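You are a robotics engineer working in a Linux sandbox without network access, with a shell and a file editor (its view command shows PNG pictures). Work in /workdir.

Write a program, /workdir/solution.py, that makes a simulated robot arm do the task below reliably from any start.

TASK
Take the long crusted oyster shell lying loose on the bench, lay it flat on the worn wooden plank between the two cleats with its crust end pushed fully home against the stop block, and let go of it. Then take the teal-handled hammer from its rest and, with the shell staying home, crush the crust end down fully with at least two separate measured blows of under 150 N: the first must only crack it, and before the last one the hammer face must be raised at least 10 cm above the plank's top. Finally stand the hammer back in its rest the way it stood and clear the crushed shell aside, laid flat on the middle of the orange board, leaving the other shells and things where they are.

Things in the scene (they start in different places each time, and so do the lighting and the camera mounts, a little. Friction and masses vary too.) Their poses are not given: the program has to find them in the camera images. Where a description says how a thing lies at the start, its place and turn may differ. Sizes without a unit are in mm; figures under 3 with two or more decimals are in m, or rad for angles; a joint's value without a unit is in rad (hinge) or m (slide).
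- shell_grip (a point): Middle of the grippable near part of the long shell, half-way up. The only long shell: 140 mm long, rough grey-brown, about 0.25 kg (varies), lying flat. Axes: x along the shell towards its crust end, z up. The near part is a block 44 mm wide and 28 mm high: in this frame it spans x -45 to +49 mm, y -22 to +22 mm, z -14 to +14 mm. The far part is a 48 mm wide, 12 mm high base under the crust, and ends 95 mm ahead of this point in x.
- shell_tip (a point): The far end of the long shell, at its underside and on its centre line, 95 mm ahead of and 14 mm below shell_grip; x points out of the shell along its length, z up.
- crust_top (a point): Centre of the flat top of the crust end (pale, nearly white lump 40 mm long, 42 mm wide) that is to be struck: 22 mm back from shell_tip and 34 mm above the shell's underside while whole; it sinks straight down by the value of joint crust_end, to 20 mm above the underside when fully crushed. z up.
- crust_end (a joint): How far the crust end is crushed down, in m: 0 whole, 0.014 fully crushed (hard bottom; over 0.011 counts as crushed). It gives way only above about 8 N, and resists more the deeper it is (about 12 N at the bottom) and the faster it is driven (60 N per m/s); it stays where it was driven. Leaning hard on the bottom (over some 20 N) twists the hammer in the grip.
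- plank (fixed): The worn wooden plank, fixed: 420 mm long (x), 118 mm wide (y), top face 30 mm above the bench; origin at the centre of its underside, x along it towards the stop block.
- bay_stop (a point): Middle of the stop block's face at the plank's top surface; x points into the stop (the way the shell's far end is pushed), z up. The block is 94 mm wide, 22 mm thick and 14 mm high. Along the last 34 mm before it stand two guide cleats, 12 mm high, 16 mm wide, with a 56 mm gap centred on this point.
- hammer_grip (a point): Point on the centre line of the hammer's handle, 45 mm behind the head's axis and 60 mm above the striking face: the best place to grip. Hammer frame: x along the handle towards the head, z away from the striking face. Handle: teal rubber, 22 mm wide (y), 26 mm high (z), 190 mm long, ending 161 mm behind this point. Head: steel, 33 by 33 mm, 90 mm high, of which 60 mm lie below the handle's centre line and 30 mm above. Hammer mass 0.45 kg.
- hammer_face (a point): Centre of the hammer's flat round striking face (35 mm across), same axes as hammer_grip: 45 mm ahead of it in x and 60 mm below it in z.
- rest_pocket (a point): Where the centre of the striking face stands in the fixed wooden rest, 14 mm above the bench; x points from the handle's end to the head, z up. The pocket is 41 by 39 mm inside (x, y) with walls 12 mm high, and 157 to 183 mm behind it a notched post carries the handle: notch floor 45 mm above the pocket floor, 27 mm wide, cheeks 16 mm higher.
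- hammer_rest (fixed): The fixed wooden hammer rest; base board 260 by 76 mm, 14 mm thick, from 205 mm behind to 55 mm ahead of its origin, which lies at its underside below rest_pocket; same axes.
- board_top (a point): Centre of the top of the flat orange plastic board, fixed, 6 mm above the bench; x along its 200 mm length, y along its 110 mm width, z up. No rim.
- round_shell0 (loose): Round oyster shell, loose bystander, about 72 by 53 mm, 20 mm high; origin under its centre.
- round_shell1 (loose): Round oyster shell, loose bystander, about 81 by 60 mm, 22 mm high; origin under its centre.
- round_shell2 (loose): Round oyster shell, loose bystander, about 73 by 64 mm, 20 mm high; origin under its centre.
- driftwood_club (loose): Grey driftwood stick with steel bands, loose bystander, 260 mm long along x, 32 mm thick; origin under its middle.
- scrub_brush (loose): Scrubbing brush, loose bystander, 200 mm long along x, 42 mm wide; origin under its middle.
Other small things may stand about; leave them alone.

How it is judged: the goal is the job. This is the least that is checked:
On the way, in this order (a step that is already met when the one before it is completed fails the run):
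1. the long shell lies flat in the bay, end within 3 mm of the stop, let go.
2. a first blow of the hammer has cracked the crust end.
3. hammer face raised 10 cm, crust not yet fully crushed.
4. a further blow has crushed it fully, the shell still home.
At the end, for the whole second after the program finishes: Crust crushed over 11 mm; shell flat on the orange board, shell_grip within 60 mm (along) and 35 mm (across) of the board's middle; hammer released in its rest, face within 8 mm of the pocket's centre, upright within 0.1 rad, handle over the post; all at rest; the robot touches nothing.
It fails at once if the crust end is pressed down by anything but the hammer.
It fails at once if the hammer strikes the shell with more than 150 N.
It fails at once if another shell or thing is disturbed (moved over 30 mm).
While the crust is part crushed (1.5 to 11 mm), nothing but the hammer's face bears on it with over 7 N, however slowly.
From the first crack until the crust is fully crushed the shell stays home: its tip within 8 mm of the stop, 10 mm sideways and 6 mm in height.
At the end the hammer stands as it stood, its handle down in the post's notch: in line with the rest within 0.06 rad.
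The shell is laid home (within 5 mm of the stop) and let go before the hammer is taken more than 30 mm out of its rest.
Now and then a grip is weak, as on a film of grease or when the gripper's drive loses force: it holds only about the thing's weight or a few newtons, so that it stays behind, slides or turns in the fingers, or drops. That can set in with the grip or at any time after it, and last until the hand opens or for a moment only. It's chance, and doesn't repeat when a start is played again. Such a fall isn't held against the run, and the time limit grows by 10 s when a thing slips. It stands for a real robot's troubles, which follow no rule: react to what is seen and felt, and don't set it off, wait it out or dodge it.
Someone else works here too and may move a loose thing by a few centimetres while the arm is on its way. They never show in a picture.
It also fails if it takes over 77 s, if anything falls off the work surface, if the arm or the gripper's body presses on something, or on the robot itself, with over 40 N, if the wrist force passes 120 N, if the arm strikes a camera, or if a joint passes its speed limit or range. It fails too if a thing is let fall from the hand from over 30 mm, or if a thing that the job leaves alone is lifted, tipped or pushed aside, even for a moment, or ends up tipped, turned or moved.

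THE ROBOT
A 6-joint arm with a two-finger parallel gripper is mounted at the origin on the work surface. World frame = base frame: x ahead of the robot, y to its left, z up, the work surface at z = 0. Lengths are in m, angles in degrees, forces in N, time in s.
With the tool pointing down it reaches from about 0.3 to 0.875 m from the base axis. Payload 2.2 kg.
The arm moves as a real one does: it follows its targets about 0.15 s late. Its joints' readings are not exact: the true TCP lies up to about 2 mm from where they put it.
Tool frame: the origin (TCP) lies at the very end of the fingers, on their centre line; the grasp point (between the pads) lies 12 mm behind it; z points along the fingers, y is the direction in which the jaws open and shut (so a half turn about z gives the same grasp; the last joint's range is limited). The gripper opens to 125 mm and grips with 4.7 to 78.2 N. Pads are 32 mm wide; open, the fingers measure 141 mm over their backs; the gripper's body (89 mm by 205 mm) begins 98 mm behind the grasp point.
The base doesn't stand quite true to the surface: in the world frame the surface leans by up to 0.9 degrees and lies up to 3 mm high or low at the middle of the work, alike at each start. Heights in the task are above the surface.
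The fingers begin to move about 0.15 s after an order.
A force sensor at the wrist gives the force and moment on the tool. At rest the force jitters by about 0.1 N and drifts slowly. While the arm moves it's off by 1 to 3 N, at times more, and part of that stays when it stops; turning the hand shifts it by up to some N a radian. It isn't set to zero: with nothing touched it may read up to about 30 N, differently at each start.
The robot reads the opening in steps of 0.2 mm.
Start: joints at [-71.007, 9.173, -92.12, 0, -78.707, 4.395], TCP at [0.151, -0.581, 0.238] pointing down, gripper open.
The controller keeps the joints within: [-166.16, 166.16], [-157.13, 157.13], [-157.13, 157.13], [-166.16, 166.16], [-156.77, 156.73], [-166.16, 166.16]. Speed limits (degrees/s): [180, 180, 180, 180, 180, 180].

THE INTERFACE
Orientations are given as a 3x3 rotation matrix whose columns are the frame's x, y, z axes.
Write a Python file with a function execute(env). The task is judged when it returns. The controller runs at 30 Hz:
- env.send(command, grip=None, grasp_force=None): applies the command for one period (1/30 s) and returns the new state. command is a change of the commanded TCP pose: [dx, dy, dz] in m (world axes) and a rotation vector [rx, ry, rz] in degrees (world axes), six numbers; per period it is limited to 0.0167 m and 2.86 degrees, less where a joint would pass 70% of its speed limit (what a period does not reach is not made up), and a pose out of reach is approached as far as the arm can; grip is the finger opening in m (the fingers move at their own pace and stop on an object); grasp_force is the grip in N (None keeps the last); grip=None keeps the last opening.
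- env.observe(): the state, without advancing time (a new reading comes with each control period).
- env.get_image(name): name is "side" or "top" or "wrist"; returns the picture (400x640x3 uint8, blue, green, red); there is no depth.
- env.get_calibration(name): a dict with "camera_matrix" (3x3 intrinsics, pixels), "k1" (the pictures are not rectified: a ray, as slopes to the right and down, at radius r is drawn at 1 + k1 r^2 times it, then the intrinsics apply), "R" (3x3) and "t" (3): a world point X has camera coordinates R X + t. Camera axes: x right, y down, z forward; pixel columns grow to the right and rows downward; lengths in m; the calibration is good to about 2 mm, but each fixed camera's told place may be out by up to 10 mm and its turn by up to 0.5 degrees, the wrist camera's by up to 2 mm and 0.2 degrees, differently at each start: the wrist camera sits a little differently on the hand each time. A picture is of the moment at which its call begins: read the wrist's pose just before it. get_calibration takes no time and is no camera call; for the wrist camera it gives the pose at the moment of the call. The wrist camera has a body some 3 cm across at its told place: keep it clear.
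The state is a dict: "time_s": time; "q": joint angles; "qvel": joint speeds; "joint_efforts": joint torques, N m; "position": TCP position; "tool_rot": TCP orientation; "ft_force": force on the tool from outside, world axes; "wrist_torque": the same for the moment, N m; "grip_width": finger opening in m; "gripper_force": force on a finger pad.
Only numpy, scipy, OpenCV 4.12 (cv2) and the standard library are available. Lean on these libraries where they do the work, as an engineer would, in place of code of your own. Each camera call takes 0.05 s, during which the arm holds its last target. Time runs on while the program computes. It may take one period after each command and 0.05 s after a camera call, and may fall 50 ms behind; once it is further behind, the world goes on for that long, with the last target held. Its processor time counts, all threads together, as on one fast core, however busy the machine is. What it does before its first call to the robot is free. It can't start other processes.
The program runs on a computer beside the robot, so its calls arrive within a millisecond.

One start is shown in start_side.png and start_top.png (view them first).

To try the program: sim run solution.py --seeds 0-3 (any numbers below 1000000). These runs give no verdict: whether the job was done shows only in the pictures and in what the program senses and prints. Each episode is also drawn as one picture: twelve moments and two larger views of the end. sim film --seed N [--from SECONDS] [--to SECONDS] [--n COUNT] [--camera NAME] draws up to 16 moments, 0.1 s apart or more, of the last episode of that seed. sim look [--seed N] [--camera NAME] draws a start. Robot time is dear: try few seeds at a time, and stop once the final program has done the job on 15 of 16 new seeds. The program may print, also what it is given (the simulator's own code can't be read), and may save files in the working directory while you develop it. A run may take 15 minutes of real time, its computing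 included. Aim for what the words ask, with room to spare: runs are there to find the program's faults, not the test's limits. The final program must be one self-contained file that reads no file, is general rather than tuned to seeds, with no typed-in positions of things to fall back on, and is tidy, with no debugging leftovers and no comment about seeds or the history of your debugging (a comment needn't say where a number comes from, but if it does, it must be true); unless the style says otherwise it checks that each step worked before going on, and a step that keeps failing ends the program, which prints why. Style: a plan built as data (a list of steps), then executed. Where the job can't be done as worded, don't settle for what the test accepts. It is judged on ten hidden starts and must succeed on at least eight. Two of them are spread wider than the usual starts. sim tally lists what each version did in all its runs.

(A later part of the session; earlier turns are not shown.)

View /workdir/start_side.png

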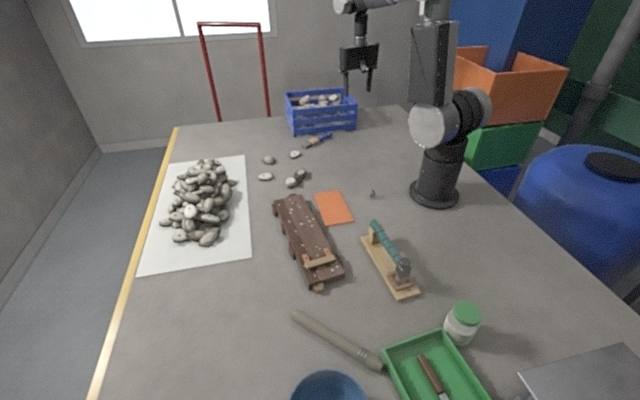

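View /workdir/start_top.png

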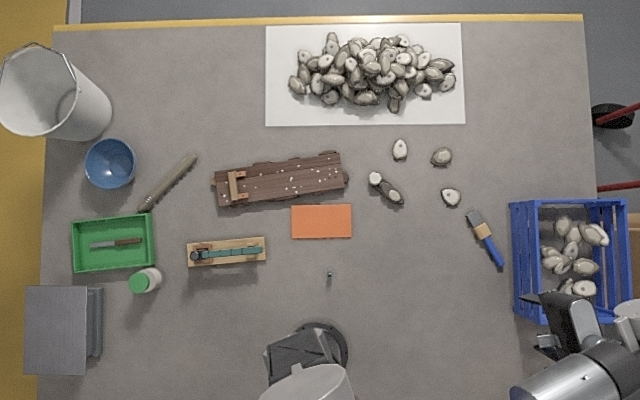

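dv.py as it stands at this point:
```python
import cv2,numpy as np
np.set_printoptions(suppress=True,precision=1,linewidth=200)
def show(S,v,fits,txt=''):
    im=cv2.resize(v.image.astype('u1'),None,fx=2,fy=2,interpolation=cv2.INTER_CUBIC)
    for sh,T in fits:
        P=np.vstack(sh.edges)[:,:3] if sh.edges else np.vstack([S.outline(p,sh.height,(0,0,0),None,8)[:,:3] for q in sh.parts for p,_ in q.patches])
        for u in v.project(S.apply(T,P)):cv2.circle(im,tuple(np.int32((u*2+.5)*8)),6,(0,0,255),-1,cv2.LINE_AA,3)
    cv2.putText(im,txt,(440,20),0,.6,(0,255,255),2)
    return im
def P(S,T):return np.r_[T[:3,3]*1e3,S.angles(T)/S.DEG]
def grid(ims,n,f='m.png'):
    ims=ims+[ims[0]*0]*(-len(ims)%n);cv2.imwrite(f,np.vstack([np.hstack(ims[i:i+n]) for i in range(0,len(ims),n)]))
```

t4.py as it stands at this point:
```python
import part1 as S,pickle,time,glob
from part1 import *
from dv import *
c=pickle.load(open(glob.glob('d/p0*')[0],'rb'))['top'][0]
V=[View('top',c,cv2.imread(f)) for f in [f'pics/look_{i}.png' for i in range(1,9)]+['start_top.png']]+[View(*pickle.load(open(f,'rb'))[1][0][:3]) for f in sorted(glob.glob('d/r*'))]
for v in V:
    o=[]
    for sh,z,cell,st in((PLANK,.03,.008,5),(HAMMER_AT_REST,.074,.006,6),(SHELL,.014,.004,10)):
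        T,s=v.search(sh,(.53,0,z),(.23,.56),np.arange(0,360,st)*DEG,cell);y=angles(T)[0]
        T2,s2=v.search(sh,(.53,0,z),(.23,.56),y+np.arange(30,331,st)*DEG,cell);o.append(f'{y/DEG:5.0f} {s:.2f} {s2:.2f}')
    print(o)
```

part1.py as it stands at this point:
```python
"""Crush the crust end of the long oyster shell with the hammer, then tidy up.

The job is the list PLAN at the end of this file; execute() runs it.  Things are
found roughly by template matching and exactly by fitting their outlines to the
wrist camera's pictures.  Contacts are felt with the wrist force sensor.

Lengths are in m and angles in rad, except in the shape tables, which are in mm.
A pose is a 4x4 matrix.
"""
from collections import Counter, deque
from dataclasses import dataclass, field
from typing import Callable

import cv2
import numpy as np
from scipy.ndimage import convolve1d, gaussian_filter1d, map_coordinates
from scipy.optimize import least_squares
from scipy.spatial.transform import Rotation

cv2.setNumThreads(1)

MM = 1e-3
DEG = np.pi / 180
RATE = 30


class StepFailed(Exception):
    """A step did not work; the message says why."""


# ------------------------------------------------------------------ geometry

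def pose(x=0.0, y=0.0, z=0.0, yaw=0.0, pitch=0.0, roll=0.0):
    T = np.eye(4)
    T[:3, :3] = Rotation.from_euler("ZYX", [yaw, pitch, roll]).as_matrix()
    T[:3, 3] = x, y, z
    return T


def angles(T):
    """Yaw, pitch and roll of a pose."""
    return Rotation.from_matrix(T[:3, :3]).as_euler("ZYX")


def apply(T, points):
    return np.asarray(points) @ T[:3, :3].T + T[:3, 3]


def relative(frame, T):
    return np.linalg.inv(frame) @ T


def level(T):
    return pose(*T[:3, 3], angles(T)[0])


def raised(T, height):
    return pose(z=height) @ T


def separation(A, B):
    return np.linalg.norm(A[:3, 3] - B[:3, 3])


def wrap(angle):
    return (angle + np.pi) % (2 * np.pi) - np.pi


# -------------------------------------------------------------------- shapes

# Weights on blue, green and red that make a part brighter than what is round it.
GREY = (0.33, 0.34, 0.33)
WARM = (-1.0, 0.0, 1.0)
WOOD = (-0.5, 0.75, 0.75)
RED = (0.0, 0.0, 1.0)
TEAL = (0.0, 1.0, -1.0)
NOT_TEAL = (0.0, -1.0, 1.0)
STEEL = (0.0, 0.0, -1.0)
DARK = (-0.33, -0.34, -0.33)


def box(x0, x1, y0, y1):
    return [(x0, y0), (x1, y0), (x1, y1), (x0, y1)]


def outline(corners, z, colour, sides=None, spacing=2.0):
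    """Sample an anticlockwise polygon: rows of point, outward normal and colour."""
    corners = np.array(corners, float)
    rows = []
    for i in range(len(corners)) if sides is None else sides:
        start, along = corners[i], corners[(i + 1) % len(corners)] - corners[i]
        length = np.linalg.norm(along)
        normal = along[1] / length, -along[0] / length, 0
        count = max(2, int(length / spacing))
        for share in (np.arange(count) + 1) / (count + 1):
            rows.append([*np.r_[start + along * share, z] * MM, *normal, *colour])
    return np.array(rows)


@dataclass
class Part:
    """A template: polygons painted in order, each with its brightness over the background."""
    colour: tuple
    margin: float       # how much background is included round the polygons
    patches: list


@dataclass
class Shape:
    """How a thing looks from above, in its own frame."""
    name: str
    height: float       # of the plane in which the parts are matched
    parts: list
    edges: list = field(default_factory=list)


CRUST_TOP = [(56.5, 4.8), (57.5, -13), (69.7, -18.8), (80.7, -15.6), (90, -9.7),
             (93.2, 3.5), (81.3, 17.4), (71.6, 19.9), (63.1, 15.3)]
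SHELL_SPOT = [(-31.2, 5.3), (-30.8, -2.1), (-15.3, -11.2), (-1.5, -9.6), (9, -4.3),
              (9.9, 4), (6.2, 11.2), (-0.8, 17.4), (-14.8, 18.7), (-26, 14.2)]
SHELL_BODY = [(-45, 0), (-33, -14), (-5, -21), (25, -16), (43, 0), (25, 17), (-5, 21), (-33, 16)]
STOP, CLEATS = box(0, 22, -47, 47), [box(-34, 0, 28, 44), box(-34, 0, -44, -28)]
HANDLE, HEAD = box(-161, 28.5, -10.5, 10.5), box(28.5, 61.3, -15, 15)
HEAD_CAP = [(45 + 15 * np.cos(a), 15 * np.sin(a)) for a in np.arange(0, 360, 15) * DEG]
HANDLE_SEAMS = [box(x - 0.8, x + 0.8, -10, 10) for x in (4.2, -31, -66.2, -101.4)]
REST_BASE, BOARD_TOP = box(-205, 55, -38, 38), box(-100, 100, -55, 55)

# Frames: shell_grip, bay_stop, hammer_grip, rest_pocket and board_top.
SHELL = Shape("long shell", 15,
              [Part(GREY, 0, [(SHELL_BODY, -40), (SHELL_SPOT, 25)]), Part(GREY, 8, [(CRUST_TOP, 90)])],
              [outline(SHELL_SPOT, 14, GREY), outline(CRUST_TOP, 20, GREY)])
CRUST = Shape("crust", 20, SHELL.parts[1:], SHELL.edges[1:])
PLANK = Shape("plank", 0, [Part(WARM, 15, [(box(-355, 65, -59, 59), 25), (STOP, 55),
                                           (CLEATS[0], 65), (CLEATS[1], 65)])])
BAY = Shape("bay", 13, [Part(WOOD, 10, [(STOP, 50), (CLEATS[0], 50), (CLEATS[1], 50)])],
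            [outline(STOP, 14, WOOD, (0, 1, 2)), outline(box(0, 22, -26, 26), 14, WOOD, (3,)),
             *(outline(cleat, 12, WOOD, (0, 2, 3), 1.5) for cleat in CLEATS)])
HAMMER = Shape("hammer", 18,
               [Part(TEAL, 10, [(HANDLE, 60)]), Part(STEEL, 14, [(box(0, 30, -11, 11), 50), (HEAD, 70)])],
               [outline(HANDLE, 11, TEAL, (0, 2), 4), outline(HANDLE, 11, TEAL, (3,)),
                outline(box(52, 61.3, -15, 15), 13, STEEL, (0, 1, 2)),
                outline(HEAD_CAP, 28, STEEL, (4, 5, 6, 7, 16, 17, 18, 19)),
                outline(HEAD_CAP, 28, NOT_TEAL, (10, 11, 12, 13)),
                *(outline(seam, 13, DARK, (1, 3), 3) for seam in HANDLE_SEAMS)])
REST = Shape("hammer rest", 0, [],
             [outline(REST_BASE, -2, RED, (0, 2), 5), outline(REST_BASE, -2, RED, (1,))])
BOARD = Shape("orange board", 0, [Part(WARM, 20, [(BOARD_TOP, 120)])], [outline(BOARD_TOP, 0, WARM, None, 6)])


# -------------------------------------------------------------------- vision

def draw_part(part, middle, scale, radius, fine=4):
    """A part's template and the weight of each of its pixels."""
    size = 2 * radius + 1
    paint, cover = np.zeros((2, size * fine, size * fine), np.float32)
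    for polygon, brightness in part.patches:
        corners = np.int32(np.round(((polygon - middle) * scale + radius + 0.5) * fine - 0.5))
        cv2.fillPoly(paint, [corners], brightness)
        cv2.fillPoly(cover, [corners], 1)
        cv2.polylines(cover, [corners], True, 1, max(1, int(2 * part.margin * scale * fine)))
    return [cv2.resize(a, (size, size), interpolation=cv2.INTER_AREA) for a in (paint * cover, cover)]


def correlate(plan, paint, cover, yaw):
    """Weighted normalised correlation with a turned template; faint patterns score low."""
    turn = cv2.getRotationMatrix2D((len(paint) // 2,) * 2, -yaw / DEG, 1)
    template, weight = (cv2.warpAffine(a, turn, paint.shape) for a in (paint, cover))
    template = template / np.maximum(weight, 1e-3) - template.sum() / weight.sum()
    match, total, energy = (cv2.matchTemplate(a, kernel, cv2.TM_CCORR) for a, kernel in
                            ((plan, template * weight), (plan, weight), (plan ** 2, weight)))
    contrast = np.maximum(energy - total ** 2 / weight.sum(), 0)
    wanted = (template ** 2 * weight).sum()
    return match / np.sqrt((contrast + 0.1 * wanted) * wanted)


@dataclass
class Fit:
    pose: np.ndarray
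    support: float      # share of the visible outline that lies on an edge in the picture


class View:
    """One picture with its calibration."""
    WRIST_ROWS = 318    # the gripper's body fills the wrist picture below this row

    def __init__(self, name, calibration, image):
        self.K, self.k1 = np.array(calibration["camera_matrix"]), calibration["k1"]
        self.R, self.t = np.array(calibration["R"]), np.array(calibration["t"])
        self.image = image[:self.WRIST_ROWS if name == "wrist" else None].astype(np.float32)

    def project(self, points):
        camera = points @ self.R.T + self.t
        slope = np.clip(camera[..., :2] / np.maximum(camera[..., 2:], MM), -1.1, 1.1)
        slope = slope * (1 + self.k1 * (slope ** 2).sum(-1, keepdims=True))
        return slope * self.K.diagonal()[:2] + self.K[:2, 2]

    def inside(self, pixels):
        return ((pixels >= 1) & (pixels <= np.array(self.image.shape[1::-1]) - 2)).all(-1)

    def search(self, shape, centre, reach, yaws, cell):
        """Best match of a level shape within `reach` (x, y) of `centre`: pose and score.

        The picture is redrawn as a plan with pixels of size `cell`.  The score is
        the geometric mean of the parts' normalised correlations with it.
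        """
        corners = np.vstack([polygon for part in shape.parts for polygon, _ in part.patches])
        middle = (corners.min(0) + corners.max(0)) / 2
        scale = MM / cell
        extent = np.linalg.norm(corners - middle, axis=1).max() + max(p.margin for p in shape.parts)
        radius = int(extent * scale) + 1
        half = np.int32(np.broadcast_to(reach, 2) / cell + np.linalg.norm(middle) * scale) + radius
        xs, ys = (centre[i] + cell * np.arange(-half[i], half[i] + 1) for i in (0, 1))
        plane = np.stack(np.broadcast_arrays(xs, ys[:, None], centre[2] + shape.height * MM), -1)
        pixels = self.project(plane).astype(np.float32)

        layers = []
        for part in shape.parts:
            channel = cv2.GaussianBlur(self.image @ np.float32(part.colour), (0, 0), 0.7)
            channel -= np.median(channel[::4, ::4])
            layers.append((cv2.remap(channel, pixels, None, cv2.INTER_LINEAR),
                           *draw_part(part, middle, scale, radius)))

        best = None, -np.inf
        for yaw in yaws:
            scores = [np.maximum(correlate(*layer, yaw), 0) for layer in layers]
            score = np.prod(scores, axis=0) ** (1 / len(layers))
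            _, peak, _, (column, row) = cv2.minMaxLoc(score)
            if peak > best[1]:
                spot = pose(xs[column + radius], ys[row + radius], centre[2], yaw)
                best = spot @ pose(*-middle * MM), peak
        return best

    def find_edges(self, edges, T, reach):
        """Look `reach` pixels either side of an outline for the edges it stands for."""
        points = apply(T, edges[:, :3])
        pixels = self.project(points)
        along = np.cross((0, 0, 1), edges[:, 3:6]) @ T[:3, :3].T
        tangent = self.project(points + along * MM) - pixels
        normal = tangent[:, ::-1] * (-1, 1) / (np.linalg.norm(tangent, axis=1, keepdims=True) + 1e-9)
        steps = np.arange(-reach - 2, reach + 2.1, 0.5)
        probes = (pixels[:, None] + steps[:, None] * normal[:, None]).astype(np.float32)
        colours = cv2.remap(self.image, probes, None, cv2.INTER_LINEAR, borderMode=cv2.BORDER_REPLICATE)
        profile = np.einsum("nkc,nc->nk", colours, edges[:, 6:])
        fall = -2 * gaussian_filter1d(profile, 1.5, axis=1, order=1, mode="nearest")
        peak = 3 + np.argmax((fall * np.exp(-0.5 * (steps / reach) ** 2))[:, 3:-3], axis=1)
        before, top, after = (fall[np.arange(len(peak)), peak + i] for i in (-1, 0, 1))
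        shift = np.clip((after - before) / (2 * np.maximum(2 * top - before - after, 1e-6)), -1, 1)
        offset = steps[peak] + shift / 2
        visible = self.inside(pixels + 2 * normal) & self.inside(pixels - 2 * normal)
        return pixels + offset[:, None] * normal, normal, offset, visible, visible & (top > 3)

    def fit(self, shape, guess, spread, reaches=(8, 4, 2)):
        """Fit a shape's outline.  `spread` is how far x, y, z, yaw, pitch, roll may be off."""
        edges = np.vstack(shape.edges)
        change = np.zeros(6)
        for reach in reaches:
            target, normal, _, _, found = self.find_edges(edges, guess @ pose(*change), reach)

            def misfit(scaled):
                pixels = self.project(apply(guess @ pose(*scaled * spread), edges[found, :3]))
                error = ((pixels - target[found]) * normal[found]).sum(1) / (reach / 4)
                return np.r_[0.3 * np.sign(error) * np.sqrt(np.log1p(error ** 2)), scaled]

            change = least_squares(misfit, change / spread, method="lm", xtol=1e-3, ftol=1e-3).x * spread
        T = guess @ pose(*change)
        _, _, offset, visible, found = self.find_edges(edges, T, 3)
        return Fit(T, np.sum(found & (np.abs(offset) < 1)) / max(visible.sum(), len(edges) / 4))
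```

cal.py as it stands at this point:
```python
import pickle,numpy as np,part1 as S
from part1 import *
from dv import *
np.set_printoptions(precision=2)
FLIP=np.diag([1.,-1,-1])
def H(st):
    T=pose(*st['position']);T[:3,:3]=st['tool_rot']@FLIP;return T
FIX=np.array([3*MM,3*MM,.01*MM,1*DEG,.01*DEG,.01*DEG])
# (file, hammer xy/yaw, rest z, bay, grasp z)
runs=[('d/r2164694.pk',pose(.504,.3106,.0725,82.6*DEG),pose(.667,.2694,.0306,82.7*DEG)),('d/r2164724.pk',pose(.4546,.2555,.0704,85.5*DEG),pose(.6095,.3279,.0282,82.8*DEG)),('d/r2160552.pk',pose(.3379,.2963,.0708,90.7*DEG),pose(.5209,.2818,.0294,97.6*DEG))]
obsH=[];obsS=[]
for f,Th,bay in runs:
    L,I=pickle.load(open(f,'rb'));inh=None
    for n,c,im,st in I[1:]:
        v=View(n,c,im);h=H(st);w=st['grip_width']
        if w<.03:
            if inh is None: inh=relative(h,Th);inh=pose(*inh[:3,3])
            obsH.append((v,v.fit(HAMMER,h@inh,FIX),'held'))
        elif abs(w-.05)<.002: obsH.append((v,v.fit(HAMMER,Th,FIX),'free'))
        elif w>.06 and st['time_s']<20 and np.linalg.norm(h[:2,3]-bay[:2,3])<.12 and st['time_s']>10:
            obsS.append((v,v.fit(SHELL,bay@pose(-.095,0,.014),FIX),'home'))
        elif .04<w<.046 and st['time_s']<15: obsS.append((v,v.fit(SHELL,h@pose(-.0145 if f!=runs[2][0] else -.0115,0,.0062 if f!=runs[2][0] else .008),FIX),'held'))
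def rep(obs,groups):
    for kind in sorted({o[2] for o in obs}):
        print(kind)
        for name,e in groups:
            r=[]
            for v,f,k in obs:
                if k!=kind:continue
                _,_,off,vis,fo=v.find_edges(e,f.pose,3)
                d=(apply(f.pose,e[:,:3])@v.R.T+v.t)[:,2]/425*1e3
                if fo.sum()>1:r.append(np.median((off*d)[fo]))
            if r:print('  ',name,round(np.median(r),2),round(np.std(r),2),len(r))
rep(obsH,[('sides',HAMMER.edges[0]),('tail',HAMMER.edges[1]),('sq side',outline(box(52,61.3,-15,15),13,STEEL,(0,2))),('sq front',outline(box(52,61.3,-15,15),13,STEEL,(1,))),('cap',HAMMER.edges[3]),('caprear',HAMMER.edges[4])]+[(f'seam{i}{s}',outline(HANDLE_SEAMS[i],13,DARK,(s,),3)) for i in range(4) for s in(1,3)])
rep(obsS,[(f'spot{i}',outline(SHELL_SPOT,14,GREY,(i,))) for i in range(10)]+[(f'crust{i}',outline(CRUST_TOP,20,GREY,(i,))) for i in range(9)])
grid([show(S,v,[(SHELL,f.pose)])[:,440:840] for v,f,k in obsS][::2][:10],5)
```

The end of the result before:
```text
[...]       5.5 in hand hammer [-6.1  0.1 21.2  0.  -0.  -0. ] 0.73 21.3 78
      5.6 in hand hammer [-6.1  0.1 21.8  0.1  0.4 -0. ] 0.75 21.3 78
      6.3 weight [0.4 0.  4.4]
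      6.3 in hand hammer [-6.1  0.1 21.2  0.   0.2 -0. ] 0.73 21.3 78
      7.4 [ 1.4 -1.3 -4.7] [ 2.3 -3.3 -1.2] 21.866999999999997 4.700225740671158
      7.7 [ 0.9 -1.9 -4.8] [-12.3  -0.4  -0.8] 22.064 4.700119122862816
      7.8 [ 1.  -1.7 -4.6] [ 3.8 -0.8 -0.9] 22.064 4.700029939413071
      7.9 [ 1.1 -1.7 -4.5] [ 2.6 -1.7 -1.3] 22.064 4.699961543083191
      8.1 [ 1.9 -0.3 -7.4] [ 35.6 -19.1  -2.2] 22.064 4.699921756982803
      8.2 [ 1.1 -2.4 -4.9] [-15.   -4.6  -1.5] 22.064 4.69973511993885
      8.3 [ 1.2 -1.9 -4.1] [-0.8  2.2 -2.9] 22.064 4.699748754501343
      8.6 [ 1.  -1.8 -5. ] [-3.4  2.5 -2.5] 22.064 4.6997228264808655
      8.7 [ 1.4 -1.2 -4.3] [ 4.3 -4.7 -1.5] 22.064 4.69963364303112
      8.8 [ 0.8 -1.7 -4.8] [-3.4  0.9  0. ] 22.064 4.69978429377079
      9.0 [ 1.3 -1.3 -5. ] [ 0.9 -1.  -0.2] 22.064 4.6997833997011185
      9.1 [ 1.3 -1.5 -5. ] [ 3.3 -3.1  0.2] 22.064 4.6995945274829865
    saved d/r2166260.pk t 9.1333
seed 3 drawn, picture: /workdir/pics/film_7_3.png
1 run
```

```bash
cd /workdir; python3 -c "
import pickle,cv2,numpy as np
from dv import *
L,I=pickle.load(open('d/r2166260.pk','rb'))
I=I[-12:]
r=[cv2.resize(I[i][2][:325,200:450],(500,650),interpolation=cv2.INTER_CUBIC) for i in (0,9)]+[cv2.resize(I[i][2][150:345,340:490],(500,650),interpolation=cv2.INTER_CUBIC) for i in (1,10)]
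grid(r,4)
"
cat > t5.py <<'E'
exec(open('t4.py').read().split('for v in V:')[0])
ims=[]
for v in V[:9]:
    F=[]
    for sh,z,cell,st in((HAMMER_AT_REST,.074,.006,6),(SHELL,.014,.004,10)):
        T,s=v.search(sh,(.53,0,z),(.23,.56),np.arange(0,360,st)*DEG,cell);y=angles(T)[0]
        T2,s2=v.search(sh,(.53,0,z),(.23,.56),y+np.arange(30,331,st)*DEG,cell);F.append((sh,T2))
        print([[round(v.search(Shape('',[p]),t[:3,3],0.001,[angles(t)[0]],cell)[1],2) for p in sh.parts] for t in (T,T2)],end=' ')
    print();ims.append(show(S,v,F)[160:560,250:1050])
grid(ims[:8],2,'m2.png')
E
python3 t5.py
```

View /workdir/m.png

View /workdir/m2.png

```text
[[0.87, 0.69, 0.42], [0.87, 0.69, 0.3]] [[0.87, 0.89], [0.79, 0.89]] 
[[0.77, 0.59, 0.32], [0.83, 0.57, 0.26]] [[0.83, 0.88], [0.83, 0.86]] 
[[0.81, 0.72, 0.34], [0.79, 0.68, 0.23]] [[0.84, 0.83], [0.85, 0.85]] 
[[0.85, 0.62, 0.34], [0.86, 0.58, 0.3]] [[0.88, 0.81], [0.77, 0.83]] 
[[0.82, 0.68, 0.32], [0.87, 0.57, 0.32]] [[0.8, 0.82], [0.82, 0.86]] 
[[0.83, 0.59, 0.22], [0.83, 0.64, 0.25]] [[0.84, 0.89], [0.86, 0.87]] 
[[0.8, 0.62, 0.27], [0.74, 0.61, 0.21]] [[0.88, 0.87], [0.87, 0.86]] 
[[0.84, 0.68, 0.3], [0.85, 0.74, 0.24]] [[0.83, 0.87], [0.8, 0.87]] 
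[[0.87, 0.67, 0.28], [0.86, 0.6, 0.27]] [[0.85, 0.86], [0.83, 0.84]]
```

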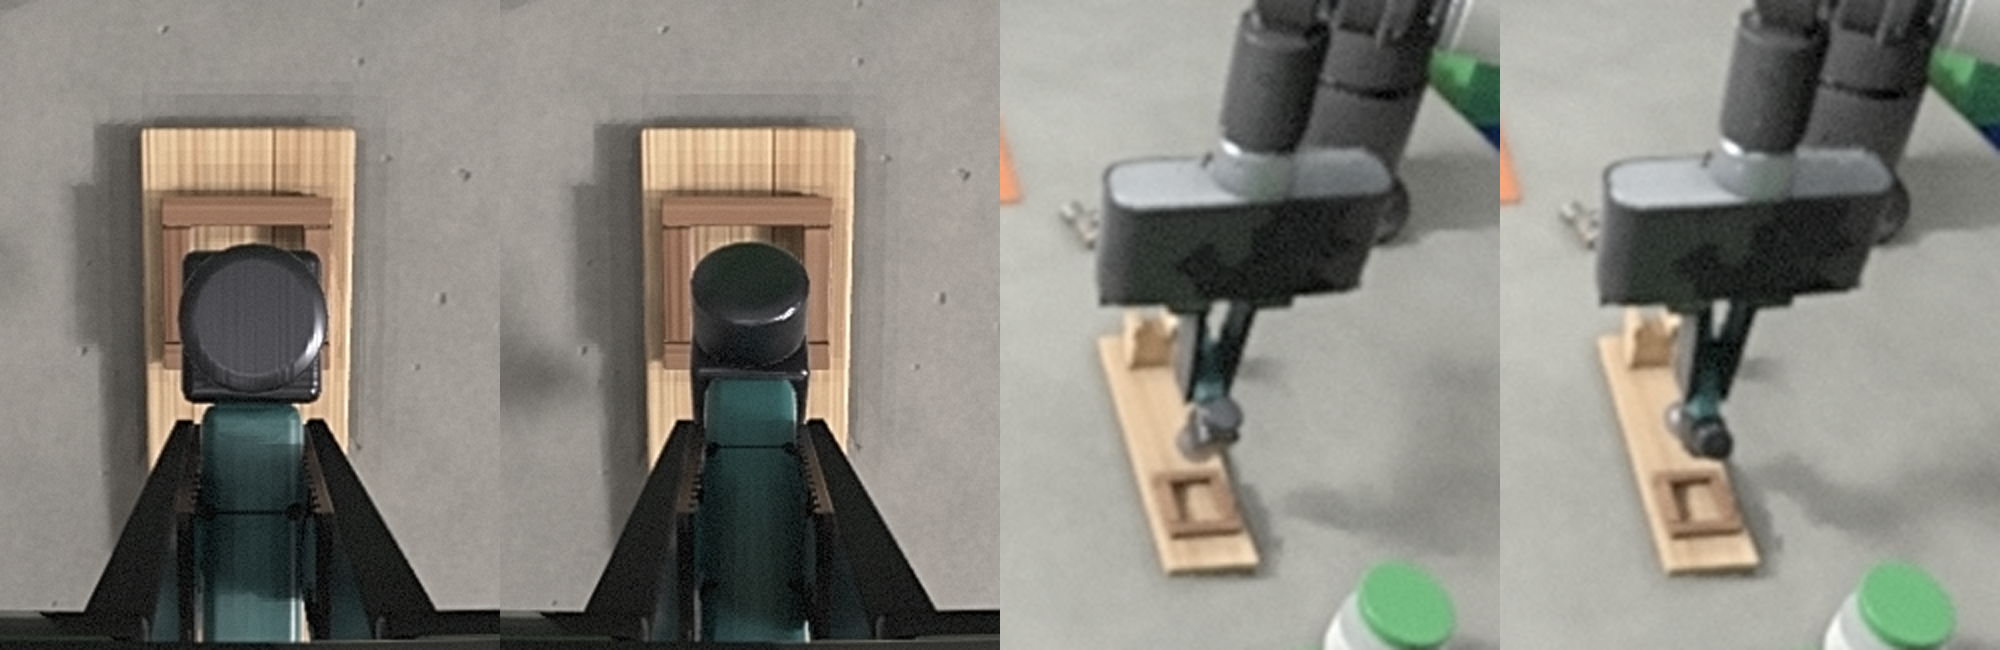

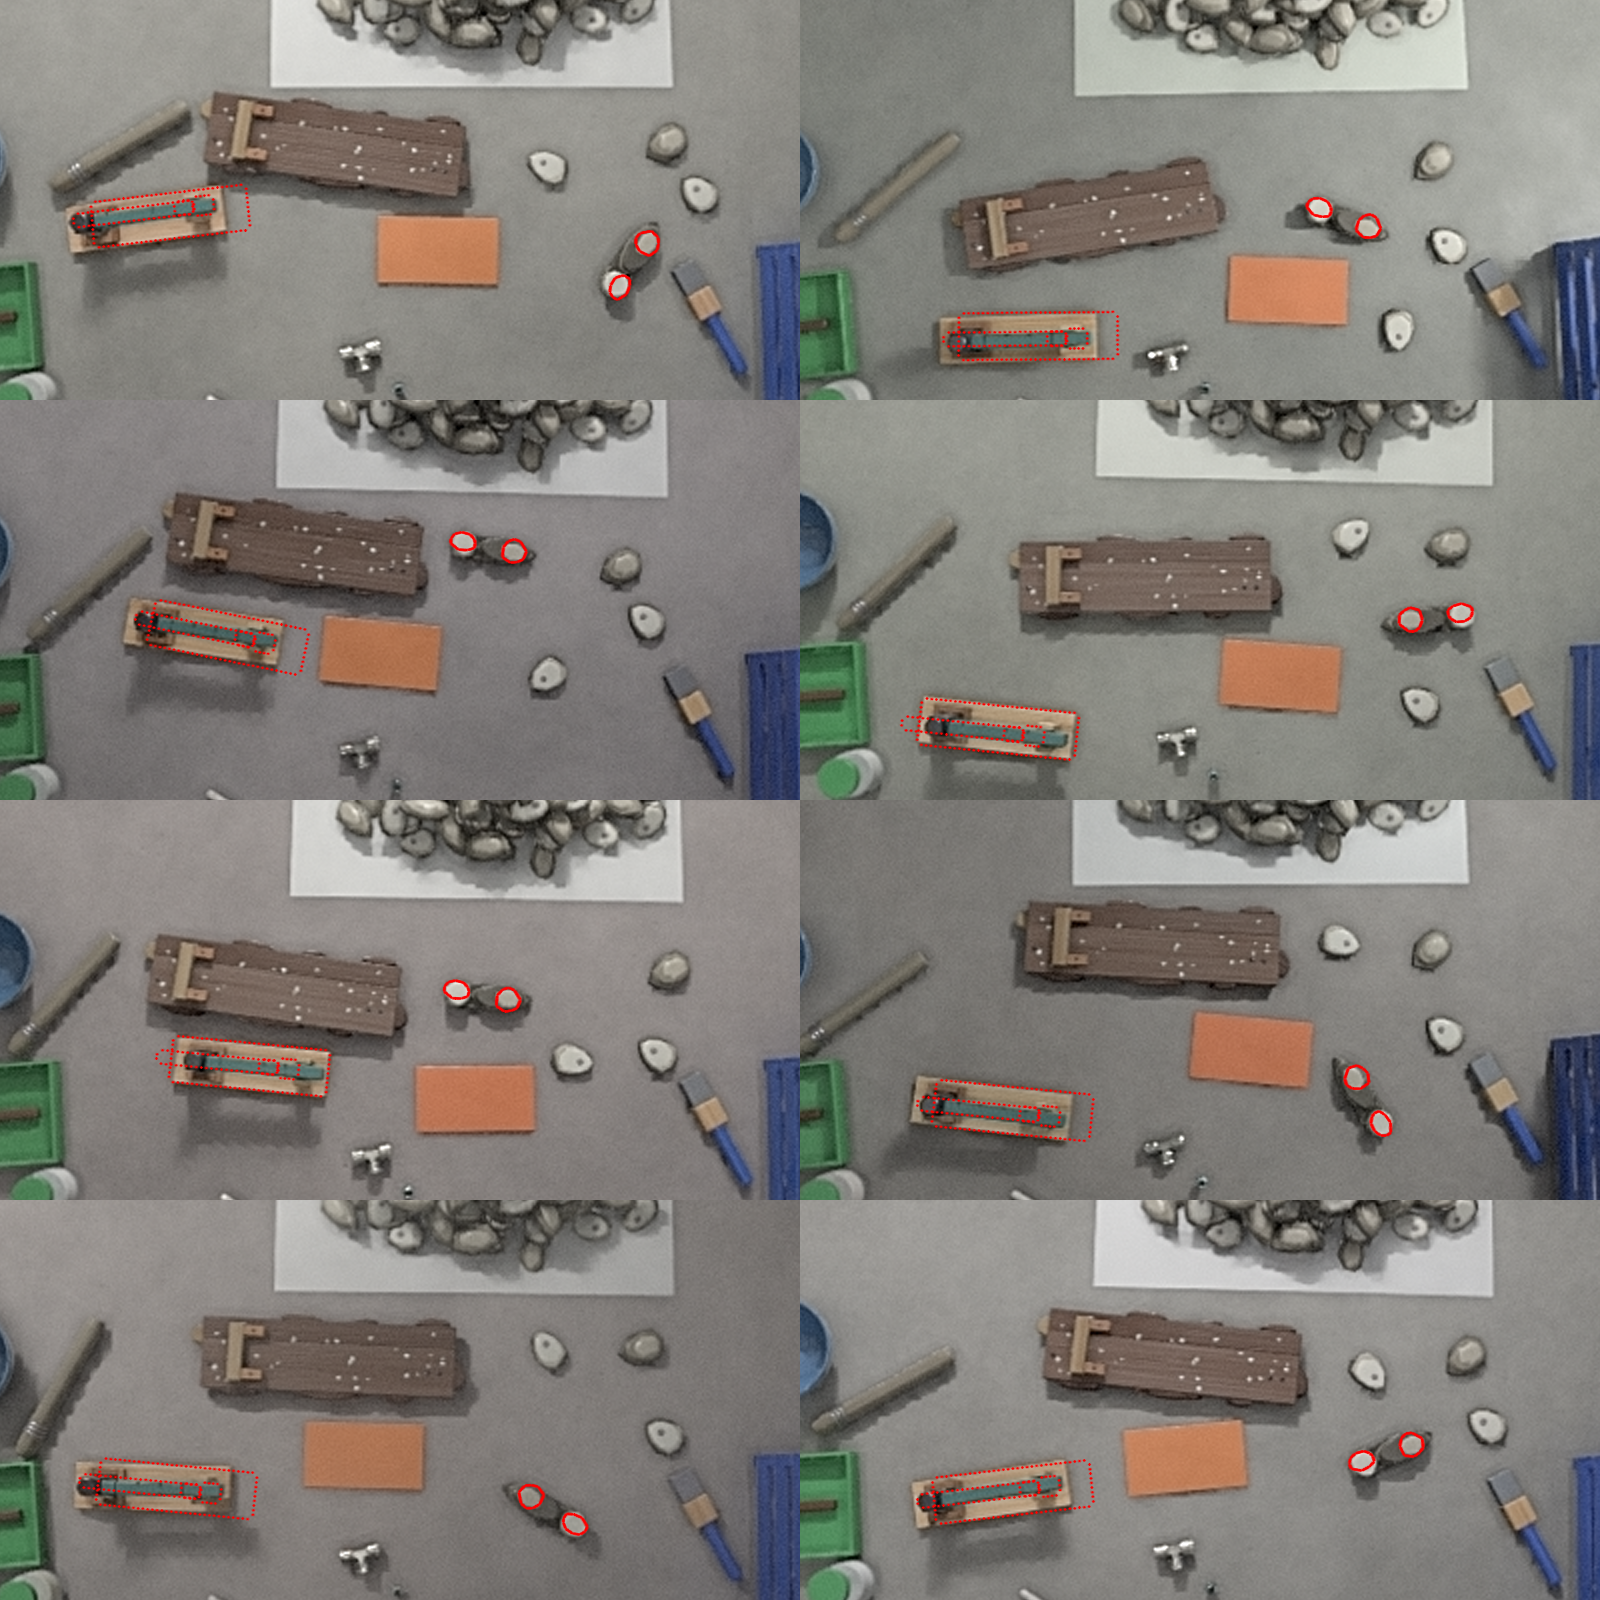

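```bash
cd /workdir; python3 - <<'E'
s=open('part1.py').read()
a=s.index('# Frames: shell_grip');b=s.index('\n\n# -------------------------------------------------------------------- vision')
s=s[:a]+'''
def shell_shape(crust_height):
    return Shape("long shell",
                 [Part(GREY, 14, 0, [(SHELL_BODY, -40), (SHELL_SPOT, 25)]),
                  Part(GREY, crust_height - 3, 8, [(CRUST_TOP, 90)])],
                 [outline(SHELL_SPOT, 14, GREY), outline(CRUST_TOP, crust_height, GREY)])


# Frames: shell_grip, bay_stop, hammer_grip, rest_pocket and board_top.
SHELL, CRUSHED_SHELL = shell_shape(20), shell_shape(6)
CRUST = Shape("crust", [], SHELL.edges[1:])
PLANK = Shape("plank", [Part(WARM, 0, 15, [(box(-355, 65, -59, 59), 25), (STOP, 55),
                                           (CLEATS[0], 65), (CLEATS[1], 65)])])
BAY = Shape("bay", [Part(WOOD, 13, 10, [(STOP, 50), (CLEATS[0], 50), (CLEATS[1], 50)])],
            [outline(STOP, 14, WOOD, (0, 1, 2)), outline(box(0, 22, -26, 26), 14, WOOD, (3,)),
             *(outline(cleat, 12, WOOD, (0, 2, 3), 1.5) for cleat in CLEATS)])
HANDLE_EDGES = [outline(HANDLE, 11, TEAL, (0, 2), 4), outline(HANDLE, 11, TEAL, (3,)),
                *(outline(seam, 13, DARK, (1, 3), 3) for seam in HANDLE_SEAMS)]
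HAMMER = Shape("hammer",
               [Part(TEAL, 10, 10, [(HANDLE, 60)]),
                Part(STEEL, 15, 14, [(box(0, 30, -11, 11), 50), (HEAD, 70)])],
               [*HANDLE_EDGES, outline(box(52, 61.3, -15, 15), 13, STEEL, (0, 1, 2)),
                outline(HEAD_CAP, 28, STEEL, (4, 5, 6, 7, 16, 17, 18, 19)),
                outline(HEAD_CAP, 28, NOT_TEAL, (10, 11, 12, 13))])
HAMMER_HEAD_DOWN = Shape("hammer", [], [*HANDLE_EDGES, outline(box(0, 27.5, -8, 8), 12, TEAL, (1,), 1.5),
                                        outline(HEAD_CAP, 28, STEEL, range(-7, 7))])
REST = Shape("hammer rest", [],
             [outline(REST_BASE, -2, RED, (0, 2), 5), outline(REST_BASE, -2, RED, (1,))])
BOARD = Shape("orange board", [Part(WARM, 0, 20, [(BOARD_TOP, 120)])],
              [outline(BOARD_TOP, 0, WARM, None, 6)])

# From afar, one more part tells the two ends apart: a paler crust, a darker head.
FAR_SHELL = Shape("long shell", [*SHELL.parts, Part(
    GREY, 17, 0, [(box(8, 48, -9, 9), -50), (box(-22, 0, -5, 9), 25), (box(63, 85, -11, 9), 70)])])
FAR_HAMMER = Shape("hammer", [HAMMER.parts[0], Part(
    GREY, 15, 0, [(box(-155, 20, -6, 6), 40), (box(32, 58, -12, 12), 0)])])
'''+s[b:]
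s=s.replace("corners[(i + 1) % len(corners)]","corners[(i + 1) % len(corners)]")
open('part1.py','w').write(s)
s=open('t4.py').read().replace("HAMMER_AT_REST","FAR_HAMMER").replace("(SHELL,","(FAR_SHELL,");open('t4.py','w').write(s)
E
python3 t4.py
cat > t6.py <<'E'
import pickle,numpy as np,part1 as S,time
from part1 import *
from dv import *
FLIP=np.diag([1.,-1,-1])
def H(st):
    T=pose(*st['position']);T[:3,:3]=st['tool_rot']@FLIP;return T
L,I=pickle.load(open('d/r2166260.pk','rb'));ims=[]
SP=np.array([8*MM,1*MM,8*MM,.3*DEG,8*DEG,.2*DEG])
for i in (-13,-12,-9,-6,-3):
    v=View(*I[i][:3]);h=H(I[i][3]);R=[];t=time.process_time()
    for p in range(-20,71,10):
      for dz in(0,-.01):
        sh=HAMMER_HEAD_DOWN if p>10 else HAMMER
        f=v.fit(sh,h@pose(0,0,.021+dz,0,p*DEG)@pose(-.006),SP,(16,8,4,2));R.append((f.support,p,dz,sh,f))
    R.sort(key=lambda r:-r[0]);print(i,time.process_time()-t)
    for r in R[:6]:print('  ',round(r[0],2),r[1:3],P(S,relative(h,r[4].pose)))
    ims.append(show(S,v,[(R[0][3],R[0][4].pose)])[:,440:840])
grid(ims,5)
for f in('d/r2164694.pk','d/r2164724.pk'):
    L,I=pickle.load(open(f,'rb'));T=np.array([s['time_s'] for _,_,s in L])
    def m(a,b):
        k=[s for _,_,s in L if a<s['time_s']<b];return np.mean([np.r_[s['ft_force'],s['wrist_torque']] for s in k],0),H(k[0])[:3,:3]
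    o=0 if '694' in f else .5
    for a,b in(((8.2+o,8.5+o),(9.35+o,9.7+o)),((18.6+o,18.9+o),(19.8+o,20.1+o))):
        A,R=m(*a);B,_=m(*b);F=R.T@(B-A)[:3];M=R.T@(B-A)[3:];print('F',F,'com x',(M[1]+.16*F[0])/-F[2]*1e3,M[1]/-F[2]*1e3)
E
python3 t6.py
```

View /workdir/m.png

```text
['   80 0.84 0.62', '   96 0.78 0.53', '  140 0.88 0.78']
['  100 0.81 0.68', '   90 0.72 0.49', '   70 0.85 0.74']
['   80 0.83 0.64', '   84 0.76 0.48', '   80 0.84 0.76']
['   90 0.79 0.63', '   84 0.76 0.51', '  -80 0.86 0.77']
['   80 0.80 0.61', '   84 0.80 0.46', '   90 0.81 0.73']
['   85 0.81 0.64', '   84 0.73 0.56', ' -150 0.87 0.76']
['   85 0.77 0.56', '   90 0.76 0.61', ' -120 0.86 0.73']
['   85 0.79 0.66', '   96 0.78 0.53', '  110 0.88 0.76']
['  100 0.81 0.59', '   96 0.76 0.51', '   50 0.86 0.76']
['  100 0.80 0.65', '   90 0.77 0.48', '   70 0.88 0.76']
['   90 0.79 0.60', '   84 0.75 0.51', '  -80 0.87 0.76']
['   80 0.80 0.60', '   84 0.82 0.47', '   80 0.83 0.76']
['   80 0.80 0.59', '   84 0.77 0.46', '   90 0.83 0.75']
['   90 0.79 0.60', '   84 0.75 0.51', '  -80 0.87 0.76']
-13 1.468328627
   0.76 (10, 0) [-6.2  0.1 21.8  0.   0.7  0. ]
   0.75 (0, 0) [-6.1  0.1 21.3  0.   0.2 -0. ]
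   0.71 (10, -0.01) [-6.1  0.1 21.2  0.   0.3  0. ]
   0.69 (-10, 0) [-6.   0.1 21.1  0.   0.  -0. ]
   0.69 (-10, -0.01) [-6.   0.1 20.9  0.  -0.  -0. ]
   0.69 (0, -0.01) [-6.1  0.1 21.   0.   0.1 -0. ]
-12 1.5723095750000002
   0.54 (10, -0.01) [-5.1 -0.2 16.1  0.   8.7  0. ]
   0.53 (0, 0) [-4.8 -0.1 16.5  0.   7.9  0. ]
   0.53 (20, -0.01) [-5.2 -0.2 16.3  0.  10.1  0. ]
   0.49 (20, 0) [-4.9 -0.1 22.7  0.  18.2 -0. ]
   0.48 (10, 0) [-5.1 -0.2 17.5  0.   9.4  0. ]
   0.44 (0, -0.01) [-4.9 -0.2 15.2  0.   7.2  0. ]
-9 1.6512318550000007
   0.64 (50, 0) [-0.6 -0.1 22.3  0.  53.2  0. ]
   0.61 (60, 0) [-0.  -0.  24.7  0.  54.5  0. ]
   0.57 (60, -0.01) [-0.9 -0.1 20.7  0.  52.6  0. ]
   0.56 (40, 0) [-1.2 -0.1 19.7  0.1 51.9  0. ]
   0.55 (50, -0.01) [-1.3 -0.1 19.   0.  51.7  0. ]
   0.51 (40, -0.01) [-1.8 -0.1 17.1  0.  50.5  0. ]
-6 1.5808897929999999
   0.59 (60, -0.01) [ 0.   0.1 15.6  0.  56.2  0. ]
   0.56 (60, 0) [ 1.4  0.3 21.2  0.  58.2  0. ]
   0.53 (50, -0.01) [-0.7 -0.  12.4  0.  54.8  0. ]
   0.51 (70, -0.01) [ 0.6  0.1 17.7  0.  57.4  0. ]
   0.47 (70, 0) [ 1.7  0.3 22.   0.  59.2  0. ]
   0.47 (40, -0.01) [-2.9 -0.1  8.6  0.  50.   0. ]
-3 1.5434227629999997
   0.56 (50, -0.01) [-0.4  0.1 13.8 -0.  55.2 -0. ]
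   0.55 (60, -0.01) [ 0.4  0.2 17.2 -0.  56.7 -0. ]
   0.54 (50, 0) [ 1.   0.2 19.7  0.  57.6  0. ]
   0.51 (60, 0) [ 1.3  0.2 20.9  0.1 58.1  0. ]
   0.49 (70, -0.01) [ 0.7  0.1 17.7 -0.  57.7 -0. ]
   0.46 (40, -0.01) [-2.5 -0.1  9.4  0.  50.8  0. ]
F [ 0.1  0.1 -2.8] com x 13.780974328174873 10.531489698379639
F [ 0.   0.2 -3.9] com x 23.82472841483696 23.20119820043563
F [-0.4  0.1 -2.1] com x -25.04192989017963 7.09022688774597
F [ 0.3 -0.2 -3.6] com x 38.20518452504038 25.564283621880335
```

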